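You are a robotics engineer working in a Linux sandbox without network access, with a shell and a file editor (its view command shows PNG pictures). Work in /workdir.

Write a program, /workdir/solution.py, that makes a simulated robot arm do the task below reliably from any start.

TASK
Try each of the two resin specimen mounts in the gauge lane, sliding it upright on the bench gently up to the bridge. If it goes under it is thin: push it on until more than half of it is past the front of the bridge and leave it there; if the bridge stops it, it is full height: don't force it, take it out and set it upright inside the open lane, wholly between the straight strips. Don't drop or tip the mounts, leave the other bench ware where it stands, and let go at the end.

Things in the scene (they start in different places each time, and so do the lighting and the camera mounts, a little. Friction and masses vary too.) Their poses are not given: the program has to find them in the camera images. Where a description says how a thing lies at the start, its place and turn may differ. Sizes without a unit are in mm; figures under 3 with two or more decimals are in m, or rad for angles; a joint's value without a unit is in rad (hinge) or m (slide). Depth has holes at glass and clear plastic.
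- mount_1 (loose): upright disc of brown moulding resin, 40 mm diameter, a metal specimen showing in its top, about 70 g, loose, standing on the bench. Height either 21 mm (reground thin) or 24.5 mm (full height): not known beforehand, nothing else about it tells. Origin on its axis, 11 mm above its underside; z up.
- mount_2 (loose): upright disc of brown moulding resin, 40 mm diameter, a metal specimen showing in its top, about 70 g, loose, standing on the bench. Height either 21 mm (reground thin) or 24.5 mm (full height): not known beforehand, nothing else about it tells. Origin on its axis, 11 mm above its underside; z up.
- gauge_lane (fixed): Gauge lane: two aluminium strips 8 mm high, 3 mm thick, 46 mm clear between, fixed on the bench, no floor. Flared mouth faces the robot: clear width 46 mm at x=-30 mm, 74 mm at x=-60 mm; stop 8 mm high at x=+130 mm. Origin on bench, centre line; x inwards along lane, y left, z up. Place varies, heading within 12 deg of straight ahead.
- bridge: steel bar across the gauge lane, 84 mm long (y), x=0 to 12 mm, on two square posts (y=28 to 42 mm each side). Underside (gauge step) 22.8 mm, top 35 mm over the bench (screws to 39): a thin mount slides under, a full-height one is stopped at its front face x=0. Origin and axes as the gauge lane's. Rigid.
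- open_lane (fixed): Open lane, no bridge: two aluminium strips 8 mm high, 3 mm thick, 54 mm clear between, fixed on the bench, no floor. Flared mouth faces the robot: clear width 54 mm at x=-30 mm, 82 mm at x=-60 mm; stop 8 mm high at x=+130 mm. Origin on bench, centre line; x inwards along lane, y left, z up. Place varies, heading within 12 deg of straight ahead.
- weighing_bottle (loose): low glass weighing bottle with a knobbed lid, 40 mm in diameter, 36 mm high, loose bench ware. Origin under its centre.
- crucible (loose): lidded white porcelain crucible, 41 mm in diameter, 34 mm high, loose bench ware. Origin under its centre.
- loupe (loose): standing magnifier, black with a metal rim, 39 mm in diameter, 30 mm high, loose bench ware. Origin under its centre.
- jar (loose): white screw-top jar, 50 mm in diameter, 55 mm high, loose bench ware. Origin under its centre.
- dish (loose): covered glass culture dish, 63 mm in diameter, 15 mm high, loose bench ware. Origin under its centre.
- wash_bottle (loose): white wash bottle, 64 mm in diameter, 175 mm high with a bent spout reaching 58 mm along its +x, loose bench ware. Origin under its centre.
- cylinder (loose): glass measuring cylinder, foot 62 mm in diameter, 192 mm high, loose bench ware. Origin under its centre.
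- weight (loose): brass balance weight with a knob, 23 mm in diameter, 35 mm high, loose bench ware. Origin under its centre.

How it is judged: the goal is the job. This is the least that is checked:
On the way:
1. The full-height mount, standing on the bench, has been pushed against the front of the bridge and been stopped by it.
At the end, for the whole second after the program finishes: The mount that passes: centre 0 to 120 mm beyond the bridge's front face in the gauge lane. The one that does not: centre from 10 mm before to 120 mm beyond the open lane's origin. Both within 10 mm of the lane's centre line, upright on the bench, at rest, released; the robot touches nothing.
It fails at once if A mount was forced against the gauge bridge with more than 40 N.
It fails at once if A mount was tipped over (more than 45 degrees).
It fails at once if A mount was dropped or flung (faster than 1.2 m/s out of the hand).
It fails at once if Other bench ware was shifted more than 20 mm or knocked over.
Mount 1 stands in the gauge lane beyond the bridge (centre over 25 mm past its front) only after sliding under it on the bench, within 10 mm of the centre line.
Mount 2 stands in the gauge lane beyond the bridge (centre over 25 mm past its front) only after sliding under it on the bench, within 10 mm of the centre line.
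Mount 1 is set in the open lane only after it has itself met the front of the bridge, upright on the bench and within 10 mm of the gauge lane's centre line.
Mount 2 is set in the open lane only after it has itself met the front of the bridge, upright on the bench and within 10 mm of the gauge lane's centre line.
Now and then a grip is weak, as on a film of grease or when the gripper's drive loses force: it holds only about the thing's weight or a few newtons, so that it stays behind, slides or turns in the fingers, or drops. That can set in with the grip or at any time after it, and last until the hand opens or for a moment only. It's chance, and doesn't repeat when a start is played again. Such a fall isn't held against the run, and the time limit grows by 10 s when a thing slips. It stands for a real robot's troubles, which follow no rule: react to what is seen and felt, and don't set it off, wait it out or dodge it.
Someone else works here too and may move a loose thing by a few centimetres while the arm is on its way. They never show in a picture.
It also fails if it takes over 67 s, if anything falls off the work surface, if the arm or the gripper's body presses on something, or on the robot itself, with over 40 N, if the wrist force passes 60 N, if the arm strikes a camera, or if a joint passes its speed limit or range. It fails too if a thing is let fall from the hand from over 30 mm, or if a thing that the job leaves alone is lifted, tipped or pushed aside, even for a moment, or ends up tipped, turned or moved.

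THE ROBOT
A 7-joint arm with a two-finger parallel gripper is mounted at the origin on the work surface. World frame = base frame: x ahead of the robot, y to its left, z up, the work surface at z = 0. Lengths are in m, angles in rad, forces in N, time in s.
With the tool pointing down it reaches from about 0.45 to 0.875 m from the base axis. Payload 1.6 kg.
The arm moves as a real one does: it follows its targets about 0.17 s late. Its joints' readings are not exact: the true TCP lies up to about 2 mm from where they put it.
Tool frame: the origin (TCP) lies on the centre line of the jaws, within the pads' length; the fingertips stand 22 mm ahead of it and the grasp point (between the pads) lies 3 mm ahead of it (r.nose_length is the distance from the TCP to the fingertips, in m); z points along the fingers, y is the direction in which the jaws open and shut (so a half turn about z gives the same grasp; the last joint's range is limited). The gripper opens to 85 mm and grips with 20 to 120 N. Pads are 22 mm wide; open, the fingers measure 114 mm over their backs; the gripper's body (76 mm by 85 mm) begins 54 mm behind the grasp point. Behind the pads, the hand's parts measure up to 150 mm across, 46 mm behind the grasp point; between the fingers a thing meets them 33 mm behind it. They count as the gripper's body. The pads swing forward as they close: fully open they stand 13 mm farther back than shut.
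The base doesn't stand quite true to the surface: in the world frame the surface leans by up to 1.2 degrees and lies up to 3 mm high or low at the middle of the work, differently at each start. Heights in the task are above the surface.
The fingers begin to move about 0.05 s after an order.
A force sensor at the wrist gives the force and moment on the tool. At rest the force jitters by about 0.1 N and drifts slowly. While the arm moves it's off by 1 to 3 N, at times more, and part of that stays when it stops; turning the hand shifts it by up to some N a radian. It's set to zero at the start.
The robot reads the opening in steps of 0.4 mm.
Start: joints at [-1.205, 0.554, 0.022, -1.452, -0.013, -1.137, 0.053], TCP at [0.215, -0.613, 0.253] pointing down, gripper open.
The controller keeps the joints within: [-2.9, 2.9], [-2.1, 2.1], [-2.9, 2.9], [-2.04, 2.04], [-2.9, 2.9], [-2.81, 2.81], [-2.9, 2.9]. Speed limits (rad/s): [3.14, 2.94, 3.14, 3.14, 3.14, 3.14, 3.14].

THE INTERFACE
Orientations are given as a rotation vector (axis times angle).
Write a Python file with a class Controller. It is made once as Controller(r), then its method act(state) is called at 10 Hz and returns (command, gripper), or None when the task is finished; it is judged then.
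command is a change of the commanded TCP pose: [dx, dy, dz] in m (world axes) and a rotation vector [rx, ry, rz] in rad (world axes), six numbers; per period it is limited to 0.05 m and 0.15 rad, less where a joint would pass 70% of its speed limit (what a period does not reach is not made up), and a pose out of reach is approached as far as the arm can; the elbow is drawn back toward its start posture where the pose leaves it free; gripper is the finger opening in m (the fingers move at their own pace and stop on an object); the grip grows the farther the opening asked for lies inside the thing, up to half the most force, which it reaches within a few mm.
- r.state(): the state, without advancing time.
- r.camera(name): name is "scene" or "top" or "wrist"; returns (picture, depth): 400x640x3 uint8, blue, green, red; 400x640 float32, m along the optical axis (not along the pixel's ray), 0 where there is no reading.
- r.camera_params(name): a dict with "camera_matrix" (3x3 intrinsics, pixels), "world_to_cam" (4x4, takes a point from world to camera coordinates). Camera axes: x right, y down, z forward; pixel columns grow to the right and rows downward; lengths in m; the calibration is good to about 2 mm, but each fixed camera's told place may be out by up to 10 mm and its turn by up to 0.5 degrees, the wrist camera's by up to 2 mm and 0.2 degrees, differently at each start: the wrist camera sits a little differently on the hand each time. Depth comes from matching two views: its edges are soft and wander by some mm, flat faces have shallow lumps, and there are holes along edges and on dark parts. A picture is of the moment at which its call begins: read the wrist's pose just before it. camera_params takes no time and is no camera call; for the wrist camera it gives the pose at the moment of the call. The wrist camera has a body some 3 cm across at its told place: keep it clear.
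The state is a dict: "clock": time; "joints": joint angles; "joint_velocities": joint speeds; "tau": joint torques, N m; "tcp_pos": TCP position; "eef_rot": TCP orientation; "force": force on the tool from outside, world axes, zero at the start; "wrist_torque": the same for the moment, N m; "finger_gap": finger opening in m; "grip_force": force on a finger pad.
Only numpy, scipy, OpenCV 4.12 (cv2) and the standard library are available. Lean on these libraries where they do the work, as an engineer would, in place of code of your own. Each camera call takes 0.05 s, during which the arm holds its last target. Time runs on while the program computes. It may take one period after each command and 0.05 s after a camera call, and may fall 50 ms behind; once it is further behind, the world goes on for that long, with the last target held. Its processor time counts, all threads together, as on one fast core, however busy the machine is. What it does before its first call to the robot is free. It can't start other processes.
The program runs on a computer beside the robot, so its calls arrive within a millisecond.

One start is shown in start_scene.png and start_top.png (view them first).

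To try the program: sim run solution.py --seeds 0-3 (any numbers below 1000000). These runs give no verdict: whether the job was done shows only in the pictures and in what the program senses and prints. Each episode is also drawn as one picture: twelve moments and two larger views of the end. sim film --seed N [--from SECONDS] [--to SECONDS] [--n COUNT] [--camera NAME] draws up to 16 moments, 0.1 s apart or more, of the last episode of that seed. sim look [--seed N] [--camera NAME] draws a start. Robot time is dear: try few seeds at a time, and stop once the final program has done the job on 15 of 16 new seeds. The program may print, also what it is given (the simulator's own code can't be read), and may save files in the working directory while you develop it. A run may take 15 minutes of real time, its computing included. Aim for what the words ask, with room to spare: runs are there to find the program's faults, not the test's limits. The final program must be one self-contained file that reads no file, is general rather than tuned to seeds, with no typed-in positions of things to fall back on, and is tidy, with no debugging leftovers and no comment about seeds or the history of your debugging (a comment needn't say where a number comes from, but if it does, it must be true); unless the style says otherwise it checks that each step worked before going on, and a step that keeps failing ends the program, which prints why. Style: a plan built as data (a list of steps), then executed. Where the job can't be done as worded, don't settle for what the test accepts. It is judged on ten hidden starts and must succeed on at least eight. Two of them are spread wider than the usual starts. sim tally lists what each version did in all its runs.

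View /workdir/start_scene.png

View /workdir/start_top.png

```bash
cd /workdir; ls -la; sim --help; sim run --help; sim look --help; sim film --help; nproc; python3 -V
```

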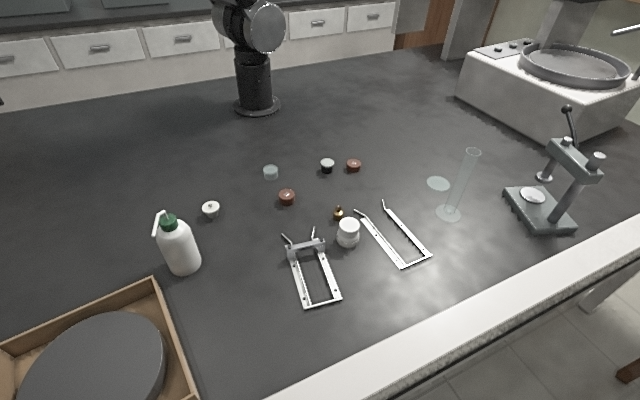

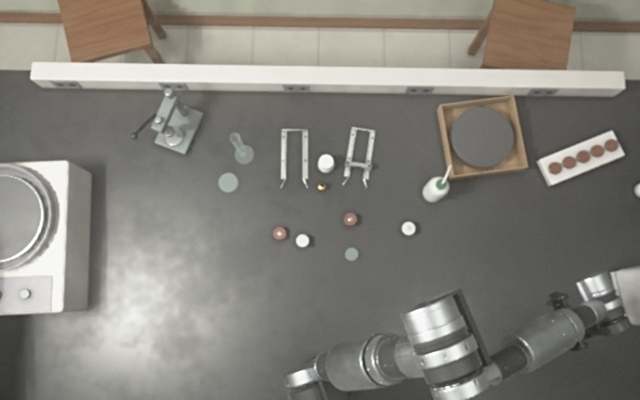

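```text
total 644
drwxr-xr-x  3 agent agent   4096 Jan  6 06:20 .
drwxr-xr-x 23 root  root    4096 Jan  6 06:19 ..
drwxr-xr-x  2 agent agent   4096 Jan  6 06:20 pics
-rw-r--r--  1 agent agent 335625 Jan  1  1970 start_scene.png
-rw-r--r--  1 agent agent 307267 Jan  1  1970 start_top.png
usage: sim [-h] {run,look,film,tally} ...

positional arguments:
  {run,look,film,tally}

options:
  -h, --help            show this help message and exit
usage: sim run [-h] [--seeds SEEDS] [--film] program

positional arguments:
  program

options:
  -h, --help     show this help message and exit
  --seeds SEEDS
  --film
usage: sim look [-h] [--seed SEED] [--camera CAMERA]

options:
  -h, --help       show this help message and exit
  --seed SEED
  --camera CAMERA
usage: sim film [-h] [--seed SEED] [--from START] [--to STOP] [--n N]
                [--camera CAMERA]

options:
  -h, --help       show this help message and exit
  --seed SEED
  --from START
  --to STOP
  --n N
  --camera CAMERA
4
Python 3.13.15
```

```bash
cd /workdir; for s in 1 2 3 4 5 6; do sim look --seed $s --camera top; done; sim look --seed 1 --camera wrist; ls pics; python3 -c "import cv2,scipy,numpy;print(cv2.__version__,scipy.__version__,numpy.__version__)"; python3 -c "import matplotlib"
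```

```text
picture: /workdir/pics/look_1.png
picture: /workdir/pics/look_2.png
picture: /workdir/pics/look_3.png
picture: /workdir/pics/look_4.png
picture: /workdir/pics/look_5.png
picture: /workdir/pics/look_6.png
picture: /workdir/pics/look_7.png
look_1.png
look_2.png
look_3.png
look_4.png
look_5.png
look_6.png
look_7.png
4.12.0 1.16.1 2.3.5
Traceback (most recent call last):
  File "<string>", line 1, in <module>
    import matplotlib
ModuleNotFoundError: No module named 'matplotlib'
```

```bash
cd /workdir; python3 -c "
import cv2,numpy as np
I=[cv2.imread(f'pics/look_{i}.png') for i in range(1,8)]
print([i.shape for i in I])
cv2.imwrite('m.png',np.vstack([np.hstack(I[0:2]),np.hstack(I[2:4]),np.hstack(I[4:6])]))"
```

View /workdir/m.png

View /workdir/pics/look_7.png

```text
[(400, 640, 3), (400, 640, 3), (400, 640, 3), (400, 640, 3), (400, 640, 3), (400, 640, 3), (400, 640, 3)]
```

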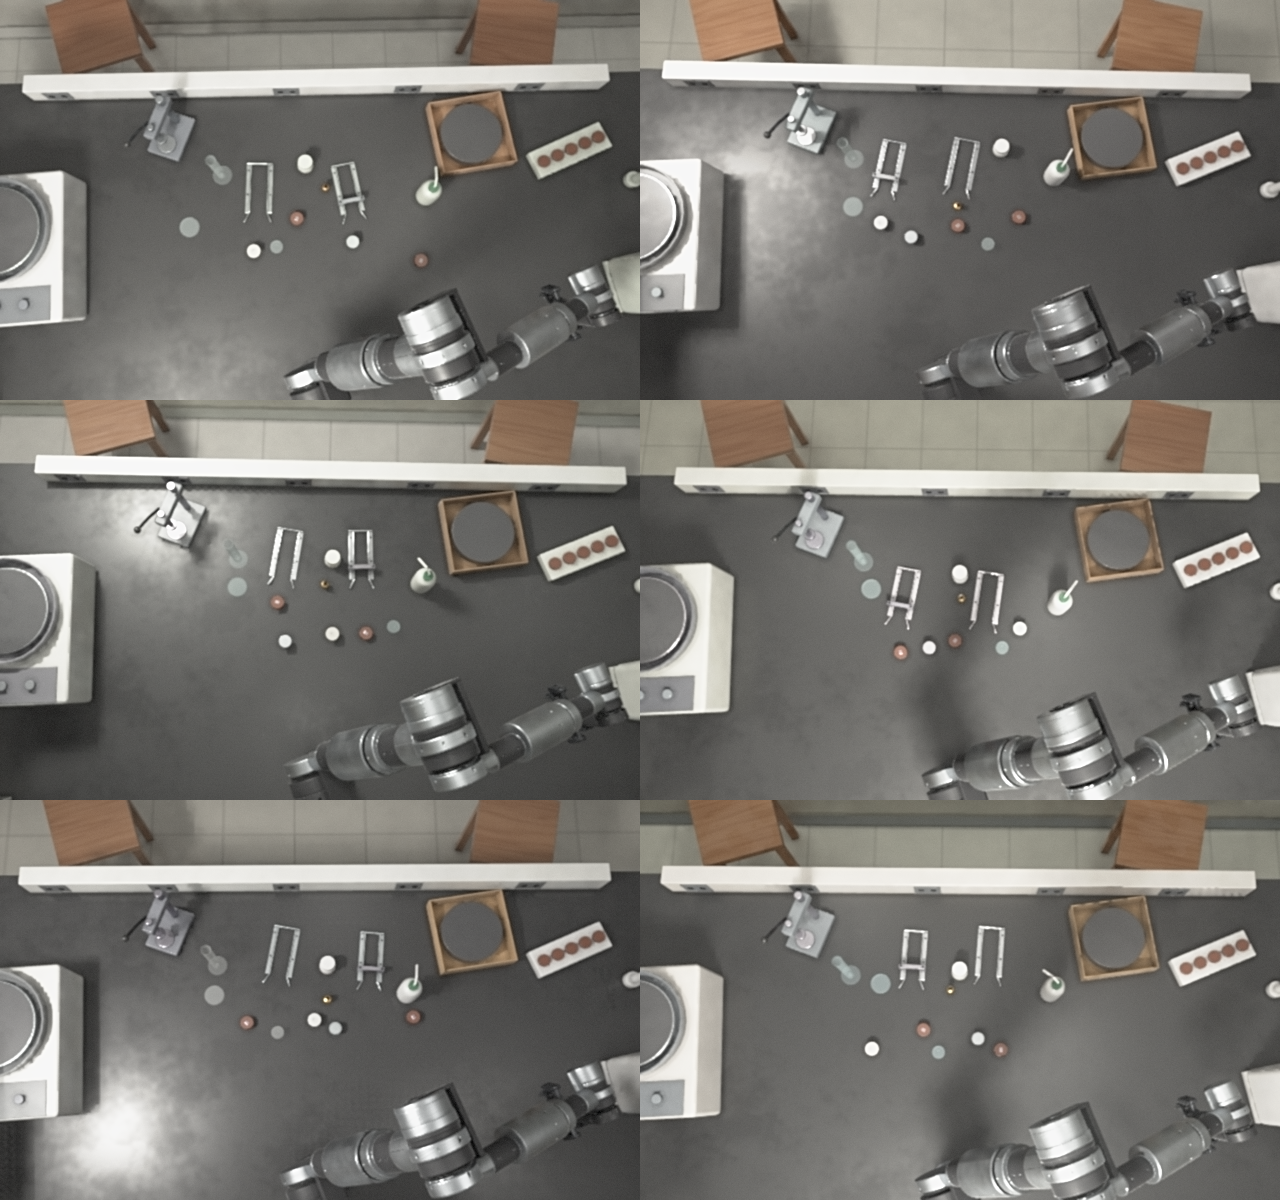

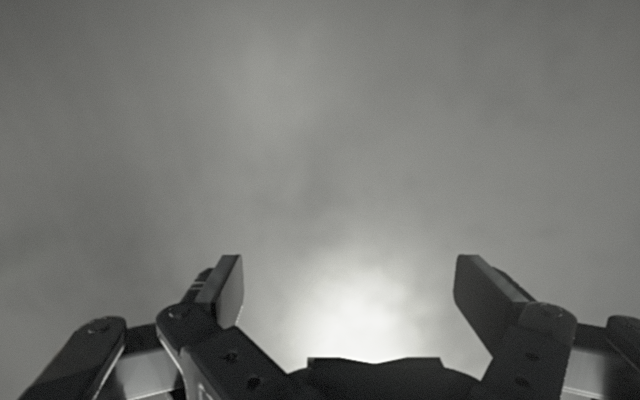

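```bash
cd /workdir; mkdir -p d; cat > probe.py <<'E'
import numpy as np, pickle, time, os
from scipy.spatial.transform import Rotation as R
np.set_printoptions(precision=4,suppress=True)
class Controller:
    def __init__(s,r):
        s.r=r; s.g=s.run(); s.log=[]
        s.id=len([f for f in os.listdir('/workdir/d') if f.startswith('p')])
    def snap(s,n):
        st=s.r.state(); p=s.r.camera_params(n); im,d=s.r.camera(n)
        s.log.append((n,st,p,im,d))
    def go(s,p,rot,v=0.04,g=.085):
        while True:
            dp=np.array(p)-s.p; dr=(rot*s.R.inv()).as_rotvec()
            n=max(np.linalg.norm(dp)/v,np.linalg.norm(dr)/.1,1)
            s.p=s.p+dp/n; s.R=R.from_rotvec(dr/n)*s.R
            yield np.r_[dp/n,dr/n],g
            if n==1: break
        for i in range(8):
            yield np.zeros(6),g
        st=s.r.state(); print(round(st['clock'],2),p,st['tcp_pos'],st['eef_rot'],st['joints'],st['force'])
    def run(s):
        st=s.r.state(); print(st, s.r.nose_length, dir(s.r))
        s.p=np.array(st['tcp_pos']); s.R=R.from_rotvec(st['eef_rot']); print(s.R.as_matrix())
        for n in ['top','scene','wrist']:
            s.snap(n); print(n,np.linalg.inv(s.log[-1][2]['world_to_cam']),s.log[-1][2]['camera_matrix'])
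        print(np.linalg.inv(s.log[-1][2]['world_to_cam']))
        T=np.eye(4);T[:3,:3]=s.R.as_matrix();T[:3,3]=s.p
        print('cam in tool',np.linalg.inv(T)@np.linalg.inv(s.log[-1][2]['world_to_cam']))
        R0=s.R
        Rd=R.from_euler('z',1.25)*R0
        yield from s.go([.5,-.3,.3],R.from_euler('z',.7)*R0)
        yield from s.go([.6,0,.3],Rd); s.snap('wrist'); s.snap('top')
        yield from s.go([.6,-.1,.22],Rd); s.snap('wrist')
        yield from s.go([.6,.1,.22],Rd); s.snap('wrist')
        yield from s.go([.6,.1,.22],Rd,g=0); s.snap('wrist');s.snap('scene')
        pickle.dump(s.log,open(f'/workdir/d/p{s.id}.pkl','wb'))
    def act(s,st):
        return next(s.g,None)
E
sim run probe.py --seeds 0
```

```text
seed 0: ran (8.75 s)
  peaks (forces smoothed over 0.04 s; joint_speed as a share of its limit): {'wrist_N': 2.2, 'joint_speed': 0.2}
  printed:
    {'clock': 0.0, 'joints': array([-1.2048,  0.5544,  0.0225, -1.4515, -0.0129, -1.1366,  0.0528]), 'joint_velocities': array([-0.0015, -0.0008, -0.0014, -0.0004,  0.0009,  0.0023, -0.0001]), 'tau': array([ -0.2374, -40.8156,  -1.7034,  14.3475,  -0.5444,   0.0115,
             0.0086]), 'tcp_pos': array([ 0.2155, -0.6132,  0.2528]), 'eef_rot': array([-2.5629,  1.816 ,  0.0009]), 'force': array([0., 0., 0.]), 'wrist_torque': array([-0.0037, -0.0024, -0.0055]), 'grip_force': 0.0, 'finger_gap': 0.08546999999999999} 0.022 ['Unreachable', '__class__', '__delattr__', '__dict__', '__dir__', '__doc__', '__eq__', '__format__', '__ge__', '__getattribute__', '__getstate__', '__gt__', '__hash__', '__init__', '__init_subclass__', '__le__', '__lt__', '__module__', '__ne__', '__new__', '__reduce__', '__reduce_ex__', '__repr__', '__setattr__', '__sizeof__', '__str__', '__subclasshook__', '__weakref__', 'camera', 'camera_params', 'nose_length', 'state']
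    [[ 0.3315 -0.9435 -0.0002]
     [-0.9435 -0.3315  0.0008]
     [-0.0008 -0.0001 -1.    ]]
    top [[-0.0102 -0.9855  0.1696  0.2699]
     [-0.9999  0.0118  0.0089 -0.0393]
     [-0.0108 -0.1695 -0.9855  1.6777]
     [ 0.      0.      0.      1.    ]] [[532.4109   0.     324.1409]
     [  0.     532.4109 204.7663]
     [  0.       0.       1.    ]]
    scene [[ 0.4585  0.6248 -0.632   1.0641]
     [ 0.8886 -0.3106  0.3376 -0.2922]
     [ 0.0146 -0.7163 -0.6976  0.6238]
     [ 0.      0.      0.      1.    ]] [[330.0051   0.     318.693 ]
     [  0.     330.0051 197.7971]
     [  0.       0.       1.    ]]
    wrist [[-0.9433 -0.32   -0.0878  0.2519]
     [-0.3318  0.9097  0.2498 -0.6698]
     [-0.0001  0.2648 -0.9643  0.3747]
     [ 0.      0.      0.      1.    ]] [[352.2287   0.     315.0153]
     [  0.     352.2287 198.1831]
     [  0.       0.       1.    ]]
    [[-0.9433 -0.32   -0.0878  0.2519]
     [-0.3318  0.9097  0.2498 -0.6698]
     [-0.0001  0.2648 -0.9643  0.3747]
     [ 0.      0.      0.      1.    ]]
    cam in tool [[ 0.0004 -0.9645 -0.264   0.0653]
     [ 1.      0.0003  0.0001 -0.0156]
     [ 0.     -0.264   0.9645 -0.122 ]
     [ 0.      0.      0.      1.    ]]
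    2.05 [0.5, -0.3, 0.3] [ 0.4997 -0.3004  0.3005] [ 3.0302 -0.8279 -0.0002] [-0.6112  0.3746  0.1611 -1.6113 -0.0644 -1.1609  0.0982] [-5.0351 -0.6133 -0.4801]
    3.65 [0.6, 0, 0.3] [ 0.5999 -0.0005  0.3005] [ 3.1412  0.0259 -0.0001] [-0.1249  0.3954  0.2386 -1.5814 -0.099  -1.1768  0.1177] [-8.8192 -3.7889 -0.3061]
    4.95 [0.6, -0.1, 0.22] [ 0.5998 -0.0999  0.2205] [-3.1415 -0.0272  0.0002] [-0.2026  0.4963  0.1192 -1.6343 -0.0667 -1.0151 -0.0796] [-8.5243 -3.696  -0.2386]
    6.4 [0.6, 0.1, 0.22] [0.6    0.0997 0.2204] [3.1413 0.0261 0.    ] [ 0.1464  0.5006  0.0918 -1.628  -0.052  -1.0155  0.238 ] [-8.3211 -3.8295 -0.3345]
    7.35 [0.6, 0.1, 0.22] [0.5999 0.0999 0.2205] [ 3.1415  0.0268 -0.0001] [ 0.1675  0.5052  0.0621 -1.6212 -0.0354 -1.0163  0.2236] [-8.3494 -3.4995 -0.0228]
seed 0 drawn, picture: /workdir/pics/film_1_0.png
1 run
```

```bash
cd /workdir; cat > v.py <<'E'
import pickle,sys,cv2,numpy as np
L=pickle.load(open(sys.argv[1],'rb'))
rows=[]
for i in map(int,sys.argv[2:]):
    n,st,p,im,d=L[i]
    K=p['camera_matrix'];T=np.linalg.inv(p['world_to_cam'])
    v,u=np.mgrid[:400,:640]
    P=np.stack([(u-K[0,2])/K[0,0]*d,(v-K[1,2])/K[1,1]*d,d],-1)@T[:3,:3].T+T[:3,3]
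    z=cv2.applyColorMap(np.clip((P[...,2]+.01)/.06*255,0,255).astype('u1'),cv2.COLORMAP_TURBO); z[d==0]=0
    rows.append(np.hstack([im,z]))
cv2.imwrite('m.png',np.vstack(rows))
E
python3 v.py d/p0.pkl 0 1 3; cp m.png m1.png; python3 v.py d/p0.pkl 5 6 7
```

View /workdir/m1.png

View /workdir/m.png

View /workdir/pics/film_1_0.png

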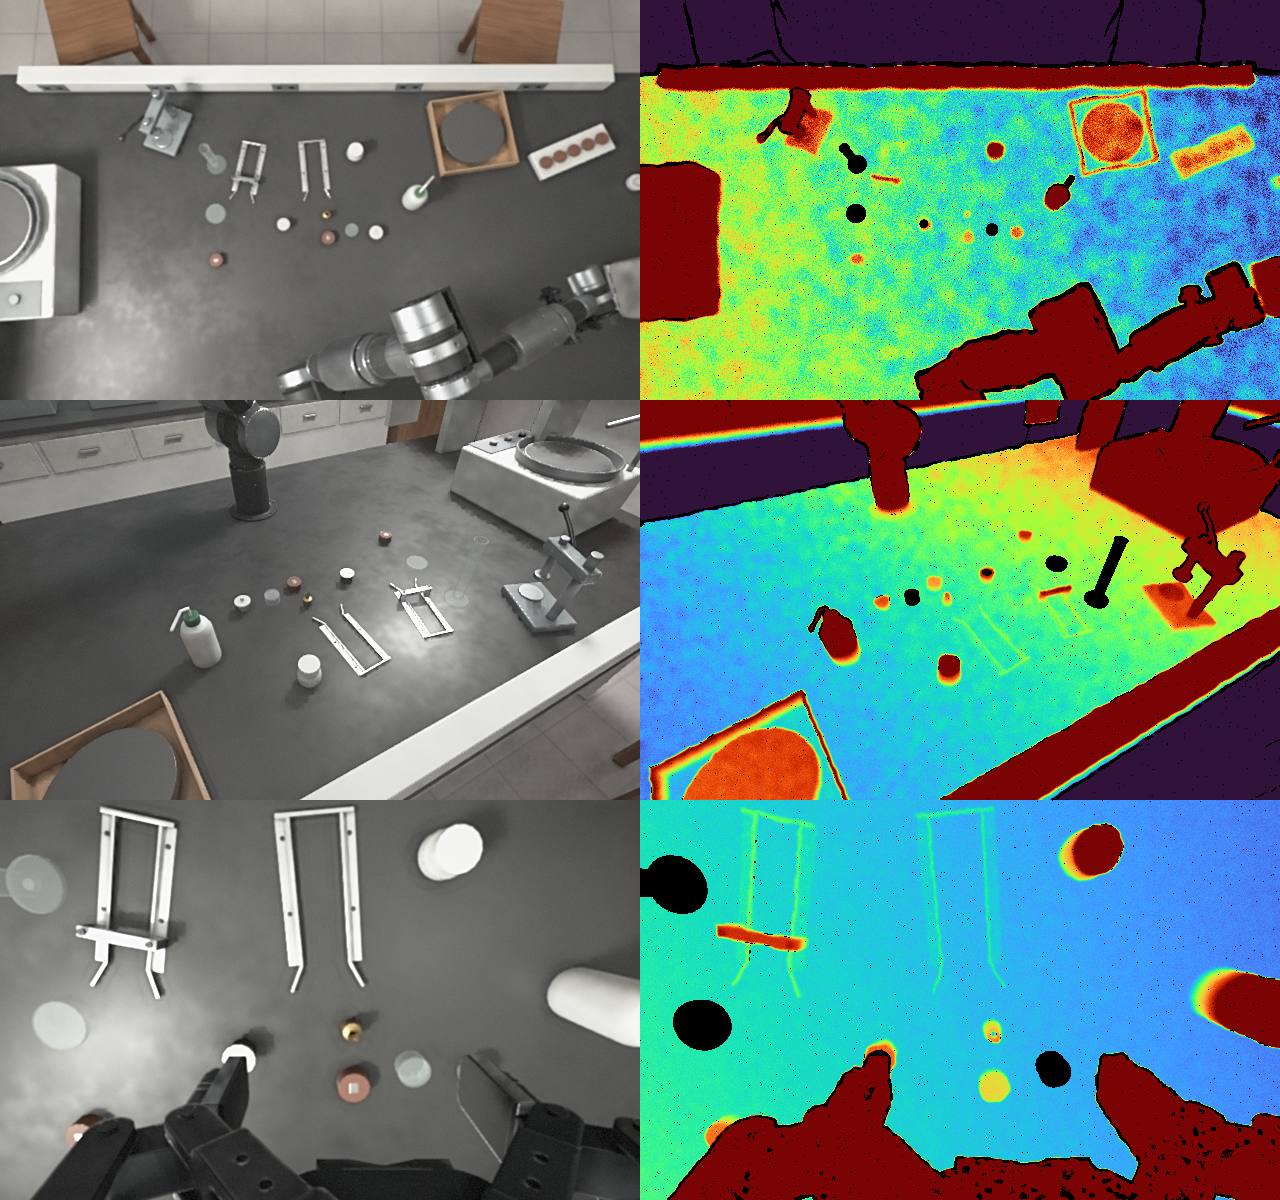

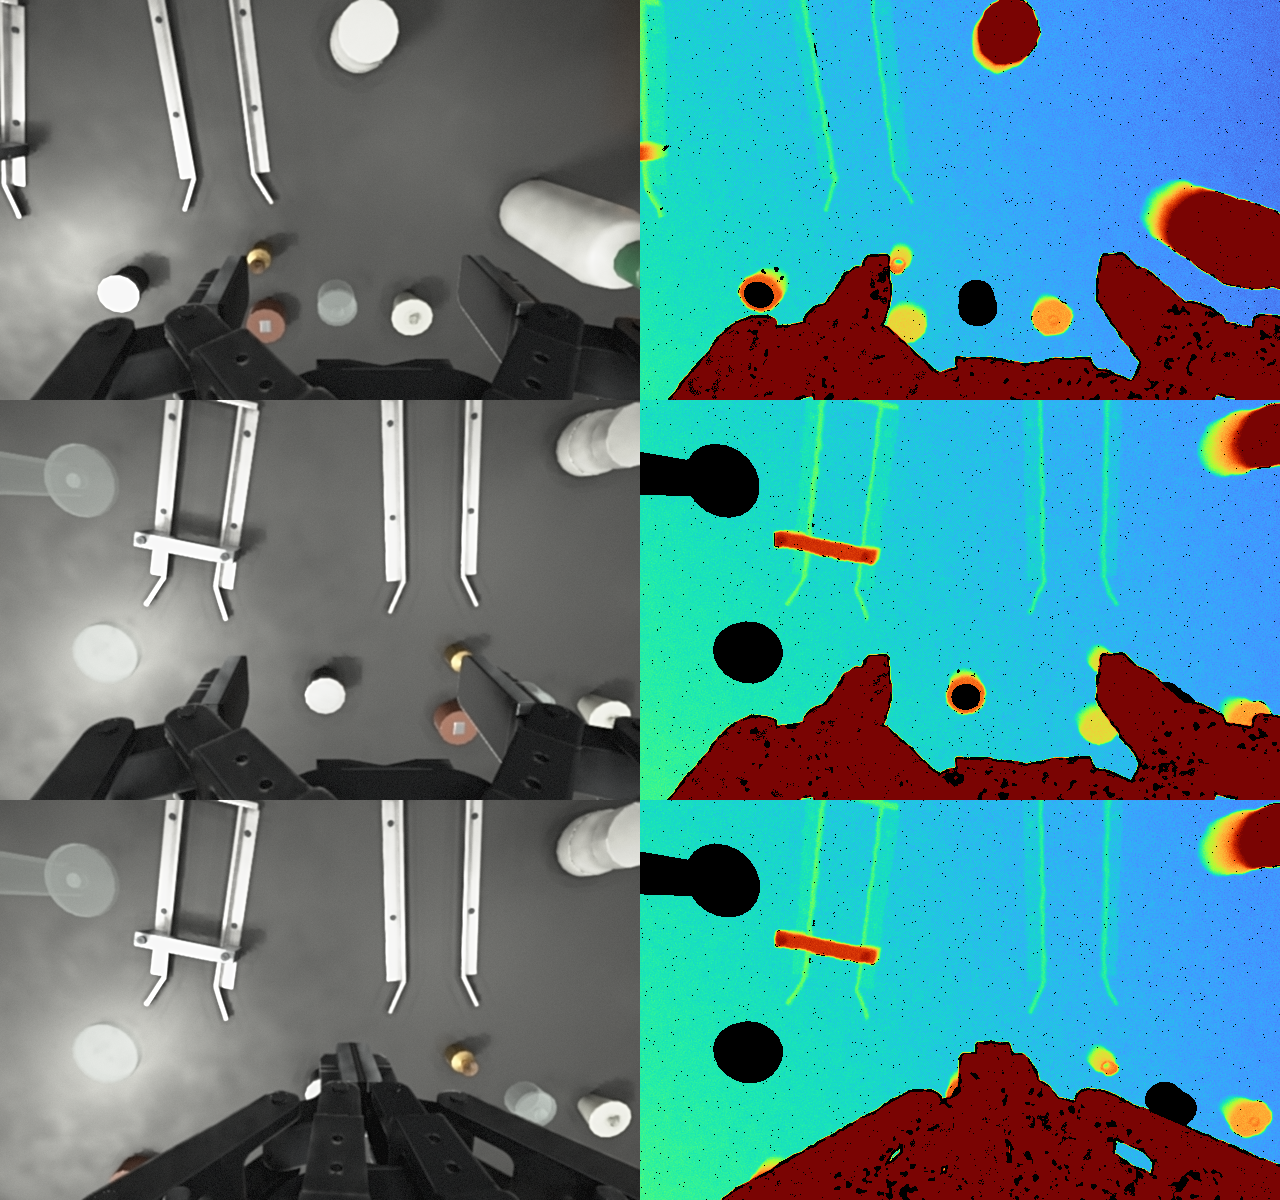

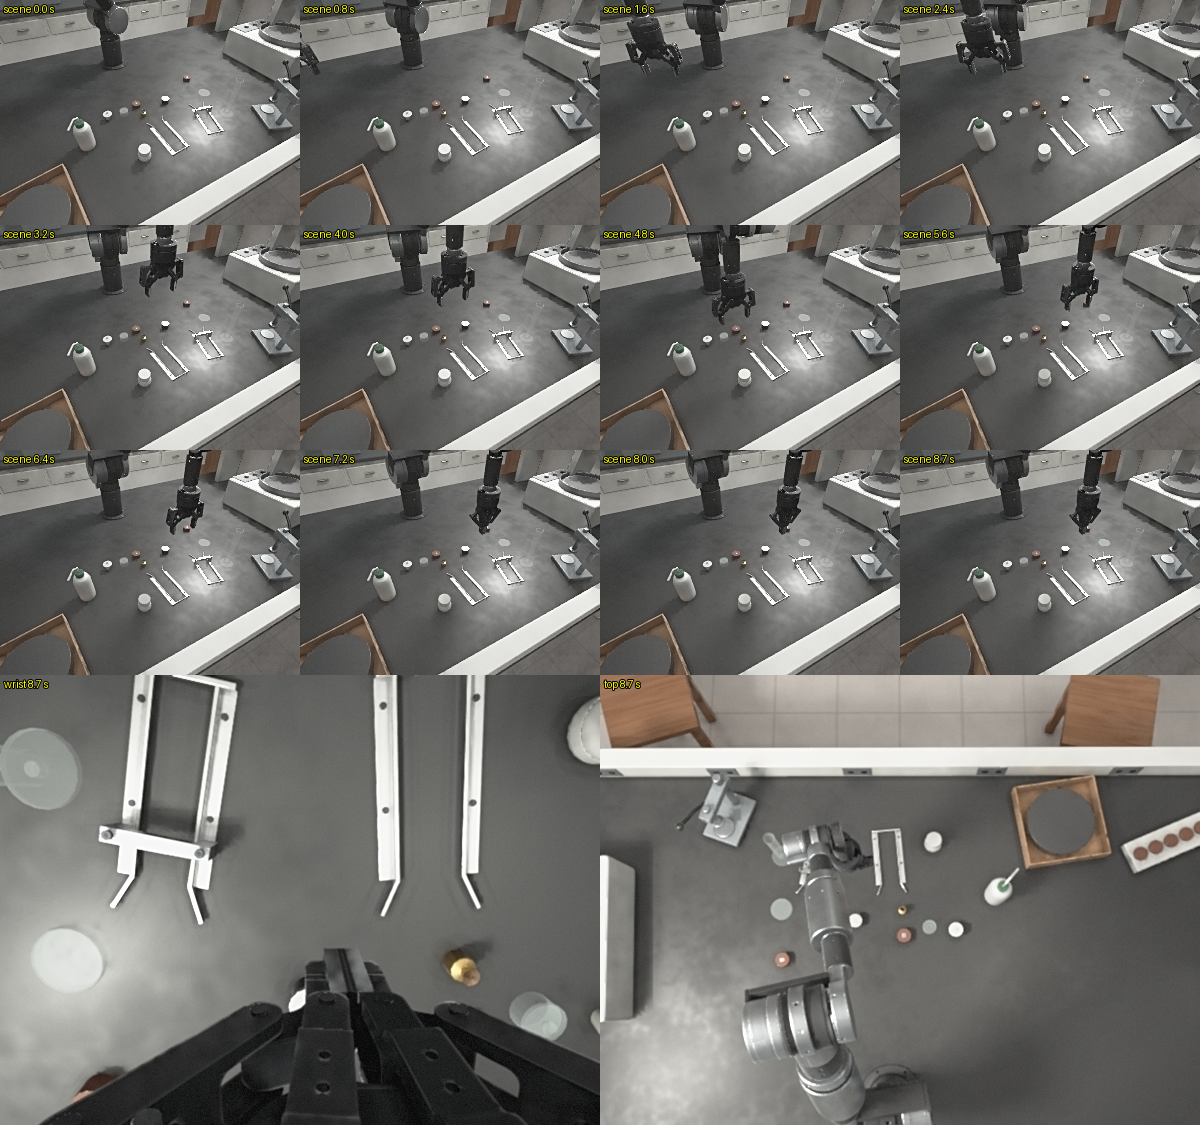

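```bash
cd /workdir; cat > snap.py <<'E'
import pickle, os
class Controller:
    def __init__(s,r):
        log=[]
        for n in ['top','scene','wrist']:
            st=r.state(); p=r.camera_params(n); im,d=r.camera(n); log.append((n,st,p,im,d))
        import time
        pickle.dump(log,open(f'/workdir/d/s_{abs(hash(log[0][3].tobytes()))%10**8}.pkl','wb'))
        print(abs(hash(log[0][3].tobytes()))%10**8)
    def act(s,st): return None
E
time sim run snap.py --seeds 1-24 > snap.log; head -12 snap.log
python3 - <<'E'
import re,os,pickle,cv2,numpy as np
t=open('snap.log').read()
for s,h in re.findall(r'seed (\d+): ran.*?printed:\s+(\d+)',t,re.S): os.rename(f'd/s_{h}.pkl',f'd/s{s}.pkl')
I=[cv2.resize(pickle.load(open(f'd/s{s}.pkl','rb'))[0][3][100:300,160:480],None,fx=1.5,fy=1.5) for s in range(5,25)]
cv2.imwrite('m.png',np.vstack([np.hstack(I[i:i+4]) for i in range(0,20,4)]))
E
```

View /workdir/m.png

```text
seed 1: ran (1.45 s)
  peaks (forces smoothed over 0.04 s; joint_speed as a share of its limit): {'wrist_N': 0.03, 'joint_speed': 0.0}
  printed:
    30433664
seed 2: ran (1.45 s)
  peaks (forces smoothed over 0.04 s; joint_speed as a share of its limit): {'wrist_N': 0.04, 'joint_speed': 0.0}
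  printed:
    63352582
seed 3: ran (1.45 s)
  peaks (forces smoothed over 0.04 s; joint_speed as a share of its limit): {'wrist_N': 0.02, 'joint_speed': 0.0}
  printed:
    10686261

real	0m22.396s
user	0m0.029s
sys	0m0.008s
```

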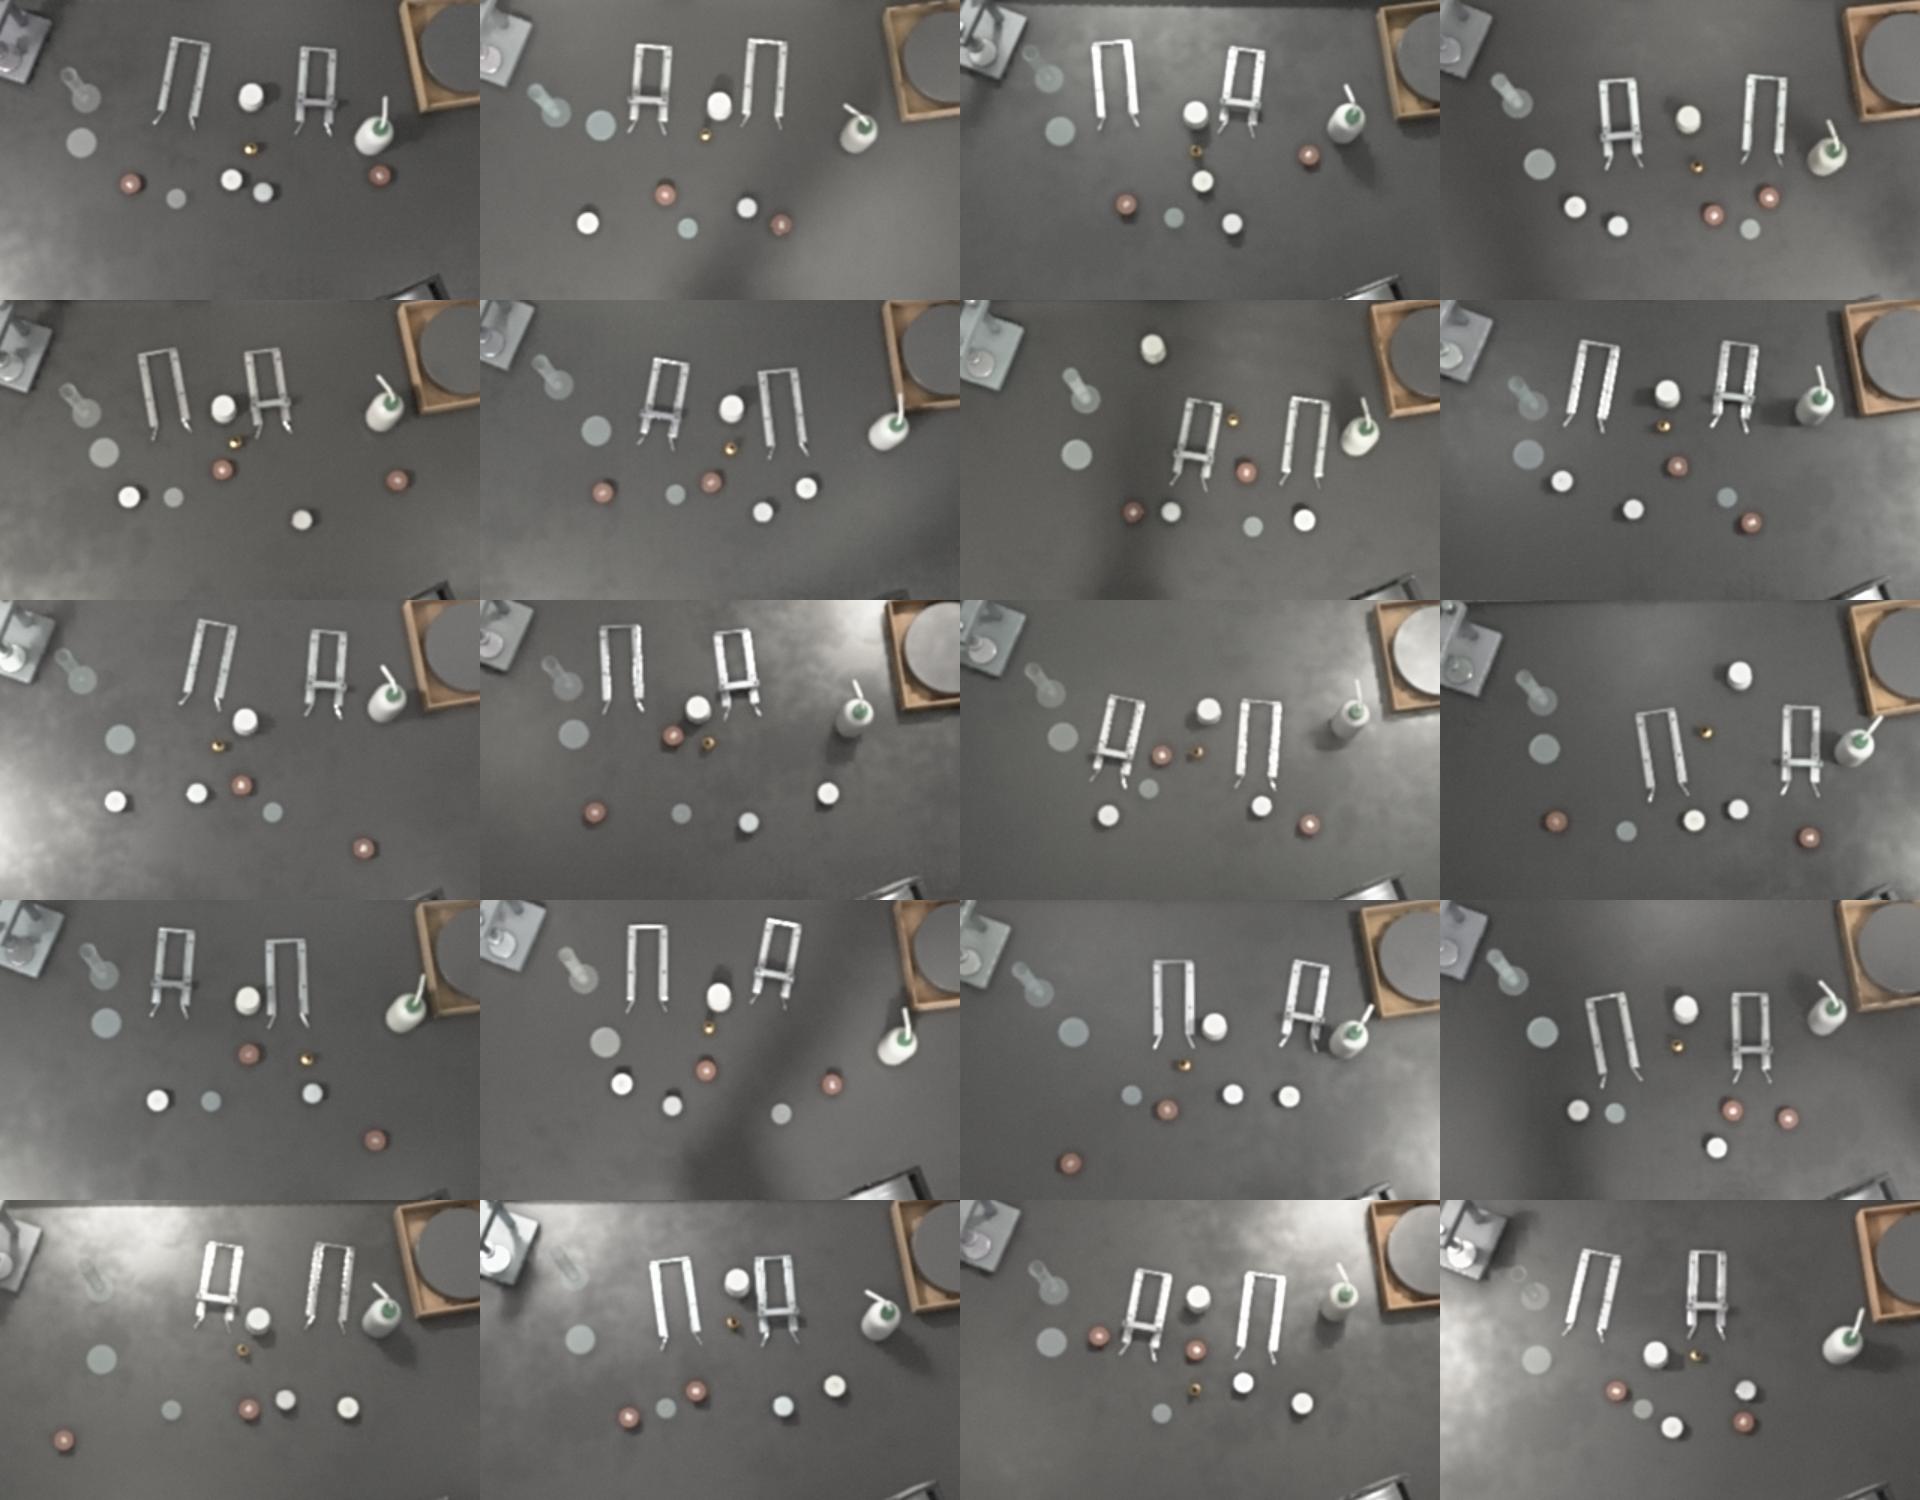

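```bash
cd /workdir; cat > probe2.py <<'E'
import numpy as np, pickle, os
from scipy.spatial.transform import Rotation as R
np.set_printoptions(precision=4,suppress=True,linewidth=150)
D=R.from_rotvec([np.pi,0,0])
class Controller:
    def __init__(s,r):
        s.r=r; s.g=s.run(); s.log=[]; s.st=[]
        s.id=len([f for f in os.listdir('/workdir/d') if f.startswith('q')])
    def snap(s,n):
        st=s.r.state(); p=s.r.camera_params(n); im,d=s.r.camera(n)
        s.log.append((n,st,p,im,d)); return p,d
    def go(s,p,rot,v=0.04,g=0,w=6):
        while True:
            dp=np.array(p)-s.p; dr=(rot*s.R.inv()).as_rotvec()
            n=max(np.linalg.norm(dp)/v,np.linalg.norm(dr)/.13,1)
            s.p=s.p+dp/n; s.R=R.from_rotvec(dr/n)*s.R
            yield np.r_[dp/n,dr/n],g
            if n==1: break
        for i in range(w):
            yield np.zeros(6),g
    def run(s):
        st=s.r.state(); s.p=np.array(st['tcp_pos']); s.R=R.from_rotvec(st['eef_rot'])
        s.snap('top')
        yield from s.go([.5,-.3,.28],R.from_euler('z',-.5)*D,w=0,g=.085)
        yield from s.go([.53,-.12,.27],D,g=.085); s.snap('wrist')
        yield from s.go([.53,.12,.27],D,g=.085); s.snap('wrist')
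        yield from s.go([.53,.12,.27],R.from_euler('z',1.2)*R.from_euler('y',.3)*D,g=0.04); s.snap('wrist')
        yield from s.go([.46,.0,.12],D); 
        st=s.r.state(); print('near',st['tcp_pos'],st['joints'])
        yield from s.go([.46,.12,.10],D); p,d=s.snap('wrist')
        st=s.r.state(); print('near',st['tcp_pos'],st['joints'])
        K=p['camera_matrix'];T=np.linalg.inv(p['world_to_cam']); v,u=np.mgrid[:400,:640]
        P=np.stack([(u-K[0,2])/K[0,0]*d,(v-K[1,2])/K[1,1]*d,d],-1)@T[:3,:3].T+T[:3,3]
        m=(d>0)&(np.hypot(P[...,0]-.46,P[...,1]-.12)<.035)&(P[...,2]<.05)
        z=np.median(P[m][:,2]); print('bench',z,P[m][:,2].max())
        if P[m][:,2].max()<z+.005:
            yield from s.go([.46,.12,z+.022+.005],D,v=.02)
            f0=s.r.state()['force']
            for i in range(24):
                st=s.r.state(); f=st['force']-f0
                print(round(st['clock'],2),round((s.p[2]-z-.022)*1e3,2),round((st['tcp_pos'][2]-z-.022)*1e3,2),f)
                if f[2]>6: break
                yield from s.go(s.p-[0,0,.0005],D,w=0)
            for i in range(5):
                yield np.zeros(6),0
                st=s.r.state(); print(round((s.p[2]-z-.022)*1e3,2),round((st['tcp_pos'][2]-z-.022)*1e3,2),st['force']-f0)
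            yield from s.go([.46,.12,.08],D)
        pickle.dump((s.log,s.st),open(f'/workdir/d/q{s.id}.pkl','wb'))
    def act(s,st):
        s.st.append(st)
        return next(s.g,None)
E
sim run probe2.py --seeds 7; sim run probe2.py --seeds 14 | grep -v "^ *$" | tail -30
```

```text
seed 7: ran (9.15 s)
  peaks (forces smoothed over 0.04 s; joint_speed as a share of its limit): {'wrist_N': 2.17, 'joint_speed': 0.31}
  printed:
    near [ 0.4606 -0.0003  0.1213] [ 0.2218  0.479  -0.2091 -2.0322  0.1607 -0.6427 -0.0934]
    near [0.4602 0.1188 0.1011] [ 0.4732  0.5372 -0.2132 -2.004   0.1872 -0.6168  0.1377]
    bench 0.004821205697313702 0.049862928865509415
seed 7 drawn, picture: /workdir/pics/film_26_7.png
1 run
seed 14: ran (9.15 s)
  peaks (forces smoothed over 0.04 s; joint_speed as a share of its limit): {'wrist_N': 2.19, 'joint_speed': 0.3}
  printed:
    near [0.4604 0.0002 0.1209] [ 0.2225  0.4798 -0.2086 -2.0322  0.1604 -0.643  -0.0922]
    near [0.4601 0.1193 0.1007] [ 0.4731  0.538  -0.2121 -2.0036  0.1867 -0.6172  0.139 ]
    bench 0.0001871994299740276 0.04946673131311127
seed 14 drawn, picture: /workdir/pics/film_27_14.png
1 run
```

```bash
cd /workdir; cat > kin.py <<'E'
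import pickle,numpy as np
from scipy.spatial.transform import Rotation as R
from scipy.optimize import least_squares
np.set_printoptions(precision=4,suppress=True,linewidth=150)
S=pickle.load(open('d/q0.pkl','rb'))[1][::2]+[l[1] for l in pickle.load(open('d/p0.pkl','rb'))]
def fk(q,x):
    Rm=np.eye(3);p=np.zeros(3)
    for i,a in enumerate('zyzyzyz'):
        Rm=Rm@R.from_euler(a,q[i]*sg[i]).as_matrix()
        if i==1: p=p+Rm@[x[4],0,x[1]]
        if i==3: p=p+Rm@[x[5],0,x[2]]
        if i==5: p=p+Rm@[0,0,x[3]]
    return p+[0,0,x[0]],Rm
for sg in [(1,1,1,-1,1,-1,1),(1,1,1,-1,1,1,1)]:
    r=least_squares(lambda x:np.concatenate([fk(s['joints'],x)[0]-s['tcp_pos'] for s in S]),[.3,.4,.4,.3,0,0])
    print(sg,r.x,np.abs(r.fun).max())
E
python3 kin.py; python3 - <<'E'
import pickle
pickle.dump(pickle.load(open('/workdir/d/q1.pkl','rb'))[0],open('/workdir/d/tmp.pkl','wb'))
E
python3 v.py d/tmp.pkl 1 2 3 4
```

View /workdir/m.png

```text
(1, 1, 1, -1, 1, -1, 1) [0.5129 0.3921 0.4057 0.3206 0.1147 0.0608] 0.03511956513860198
(1, 1, 1, -1, 1, 1, 1) [0.1715 0.403  0.3528 0.0101 0.1427 0.0712] 0.08123548526719086
```

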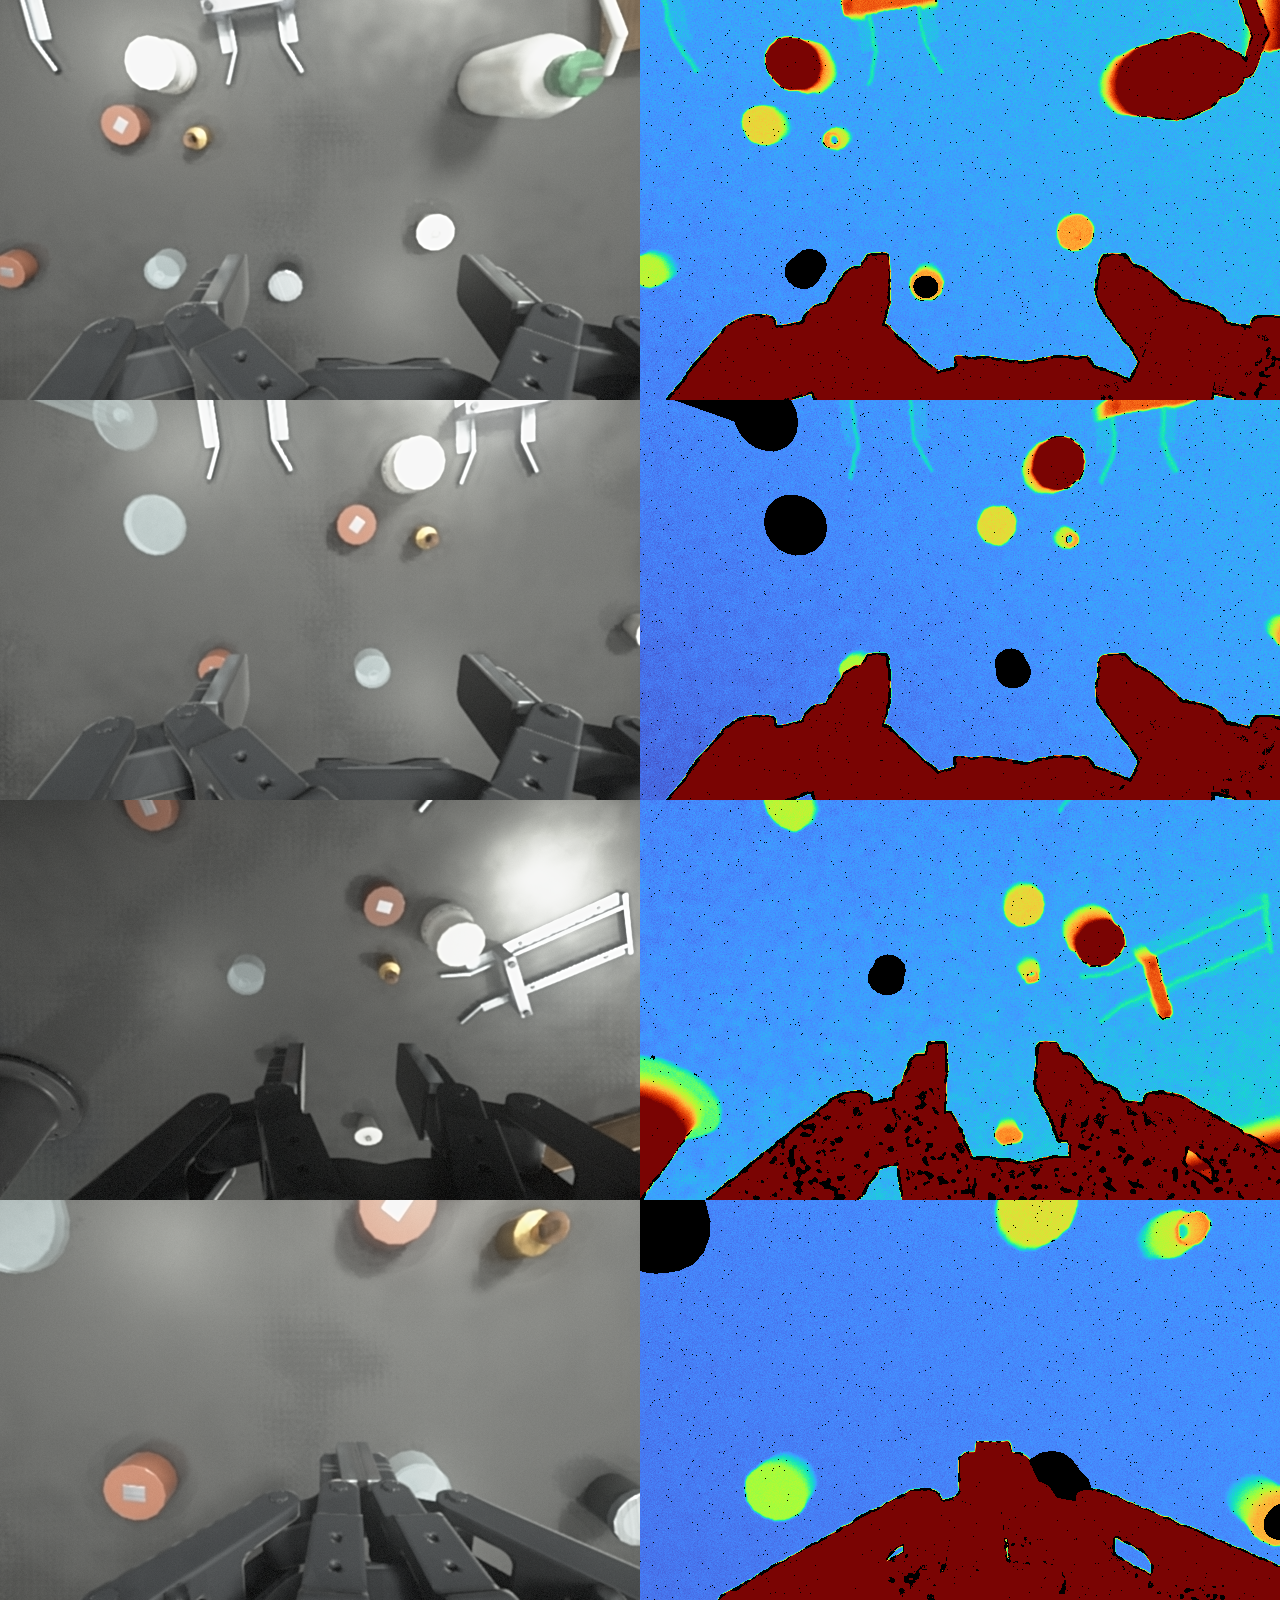

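```bash
cd /workdir; cat > kin.py <<'E'
import pickle,numpy as np,cv2
from scipy.spatial.transform import Rotation as R
from scipy.optimize import least_squares
np.set_printoptions(precision=4,suppress=True,linewidth=150)
S=pickle.load(open('d/q0.pkl','rb'))[1][::2]+[l[1] for l in pickle.load(open('d/p0.pkl','rb'))]
def fk(q,x):
    Rm=np.eye(3);p=np.zeros(3)
    for i,a in enumerate('zyzyzyz'):
        Rm=Rm@R.from_euler(a,q[i]*sg[i]).as_matrix()
        if i==0: p=p+Rm@[x[9],x[6],0]
        if i==2: p=p+Rm@[x[4],x[7],x[1]]
        if i==4: p=p+Rm@[x[5],x[8],x[2]]
        if i==5: p=p+Rm@[0,0,x[3]]
    return p+[0,0,x[0]],Rm
for sg in [(1,1,1,-1,1,-1,1)]:
    r=least_squares(lambda x:np.concatenate([fk(s['joints'],x)[0]-s['tcp_pos'] for s in S]+[x[4:]*.001]),[.3,.4,.4,.3,0,0,0,0,0,0])
    print(sg,r.x,np.abs(r.fun).max(),fk(S[0]['joints'],r.x)[1])
for s in range(1,25):
    n,st,p,im,d=pickle.load(open(f'd/s{s}.pkl','rb'))[0]
    K=p['camera_matrix'];T=np.linalg.inv(p['world_to_cam'])
    b,g,r_=cv2.split(im.astype('f4'))
    m=((r_-g>.13*r_)&(r_-g>1.3*(g-b))&(r_>40)).astype('u1')
    k,l,stt,c=cv2.connectedComponentsWithStats(m);o=[]
    for i in range(1,k):
        ray=T[:3,:3]@np.linalg.solve(K,[*c[i],1]);P=T[:3,3]+ray*(.022-T[2,3])/ray[2]
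        if stt[i,4]>8 and abs(P[1])<.5 and .2<P[0]<.85:o.append((P[:2].round(3).tolist(),round(float(np.hypot(*P[:2])),3),int(stt[i,4]),np.median(im[l==i],0).tolist()))
    print(s,o)
E
python3 kin.py
```

```text
(1, 1, 1, -1, 1, -1, 1) [ 0.281   0.5116  0.4173  0.2865  0.      0.      0.0827 -0.0644 -0.0459  0.    ] 8.267768228889027e-05 [[-0.3314  0.9435 -0.0006]
 [ 0.9435  0.3314  0.0018]
 [ 0.0018  0.     -1.    ]]
1 [([0.503, 0.085], 0.511, 182, [106.0, 117.0, 144.0]), ([0.361, -0.301], 0.47, 156, [94.0, 103.0, 123.5])]
2 [([0.522, -0.198], 0.558, 202, [96.0, 105.5, 130.0]), ([0.493, -0.003], 0.493, 188, [101.0, 111.5, 137.0])]
3 [([0.537, 0.146], 0.556, 154, [108.0, 119.0, 146.0]), ([0.444, -0.137], 0.465, 159, [100.0, 109.0, 132.0])]
4 [([0.437, 0.029], 0.438, 165, [90.0, 100.0, 122.0]), ([0.401, 0.201], 0.449, 187, [125.0, 138.0, 169.0])]
5 [([0.498, -0.301], 0.582, 197, [88.0, 97.0, 120.0]), ([0.491, 0.221], 0.539, 163, [110.0, 119.0, 145.0])]
6 [([0.479, 0.101], 0.49, 168, [124.0, 137.0, 168.0]), ([0.419, -0.142], 0.442, 135, [104.0, 113.0, 138.0])]
7 [([0.563, -0.215], 0.602, 154, [105.0, 115.0, 140.0]), ([0.449, 0.165], 0.478, 162, [108.0, 119.0, 143.0])]
8 [([0.47, -0.21], 0.515, 179, [111.0, 122.0, 149.0]), ([0.431, -0.095], 0.441, 175, [114.0, 125.0, 152.0])]
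9 [([0.541, 0.036], 0.542, 181, [100.0, 111.0, 138.0]), ([0.507, -0.334], 0.608, 194, [93.5, 103.5, 130.0])]
10 [([0.478, 0.009], 0.478, 155, [112.0, 122.0, 149.0]), ([0.45, 0.238], 0.509, 172, [115.5, 126.0, 153.0])]
11 [([0.509, -0.085], 0.516, 179, [111.0, 123.0, 152.0]), ([0.425, 0.154], 0.452, 160, [77.0, 86.0, 105.0])]
12 [([0.531, 0.006], 0.531, 151, [103.0, 112.0, 136.0]), ([0.412, -0.147], 0.438, 169, [101.0, 111.0, 135.0])]
13 [([0.502, 0.006], 0.502, 162, [108.0, 117.5, 141.5]), ([0.365, -0.249], 0.442, 150, [103.5, 112.0, 134.5])]
14 [([0.574, 0.099], 0.582, 193, [96.0, 105.0, 127.0]), ([0.406, 0.257], 0.48, 178, [100.5, 110.0, 134.0])]
15 [([0.537, 0.103], 0.547, 123, [114.0, 123.0, 146.0]), ([0.393, -0.209], 0.446, 93, [122.0, 131.0, 154.0])]
16 [([0.425, 0.266], 0.501, 191, [93.0, 103.0, 127.0]), ([0.38, -0.263], 0.462, 164, [100.0, 108.0, 130.5])]
17 [([0.54, 0.005], 0.54, 178, [103.0, 113.0, 138.0]), ([0.363, -0.259], 0.446, 173, [99.0, 108.0, 133.0])]
18 [([0.503, 0.047], 0.506, 185, [115.0, 125.0, 154.0]), ([0.479, -0.217], 0.526, 168, [113.0, 122.5, 150.5])]
19 [([0.457, 0.066], 0.462, 161, [109.0, 119.0, 144.0]), ([0.345, 0.264], 0.435, 183, [98.0, 107.0, 132.0])]
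20 [([0.426, -0.136], 0.447, 173, [116.0, 125.0, 155.0]), ([0.41, -0.253], 0.481, 152, [125.5, 134.5, 161.0])]
21 [([0.463, -0.024], 0.464, 158, [109.0, 119.0, 143.0]), ([0.405, 0.36], 0.542, 151, [111.0, 121.0, 145.0])]
22 [([0.476, 0.059], 0.48, 177, [106.0, 115.0, 140.0]), ([0.423, 0.199], 0.467, 165, [110.0, 119.0, 145.0])]
23 [([0.575, 0.212], 0.613, 177, [109.0, 119.0, 145.0]), ([0.548, 0.004], 0.548, 170, [109.5, 120.0, 145.0])]
24 [([0.838, -0.392], 0.925, 9, [89.0, 114.0, 148.0]), ([0.806, -0.386], 0.894, 11, [72.0, 88.0, 105.0]), ([0.67, -0.404], 0.782, 118, [57.0, 74.0, 98.5]), ([0.685, -0.425], 0.806, 9, [59.0, 70.0, 85.0]), ([0.674, -0.443], 0.806, 11, [67.0, 80.0, 99.0]), ([0.467, 0.161], 0.494, 156, [118.0, 127.5, 154.0]), ([0.41, -0.106], 0.423, 194, [96.0, 105.0, 129.0])]
```

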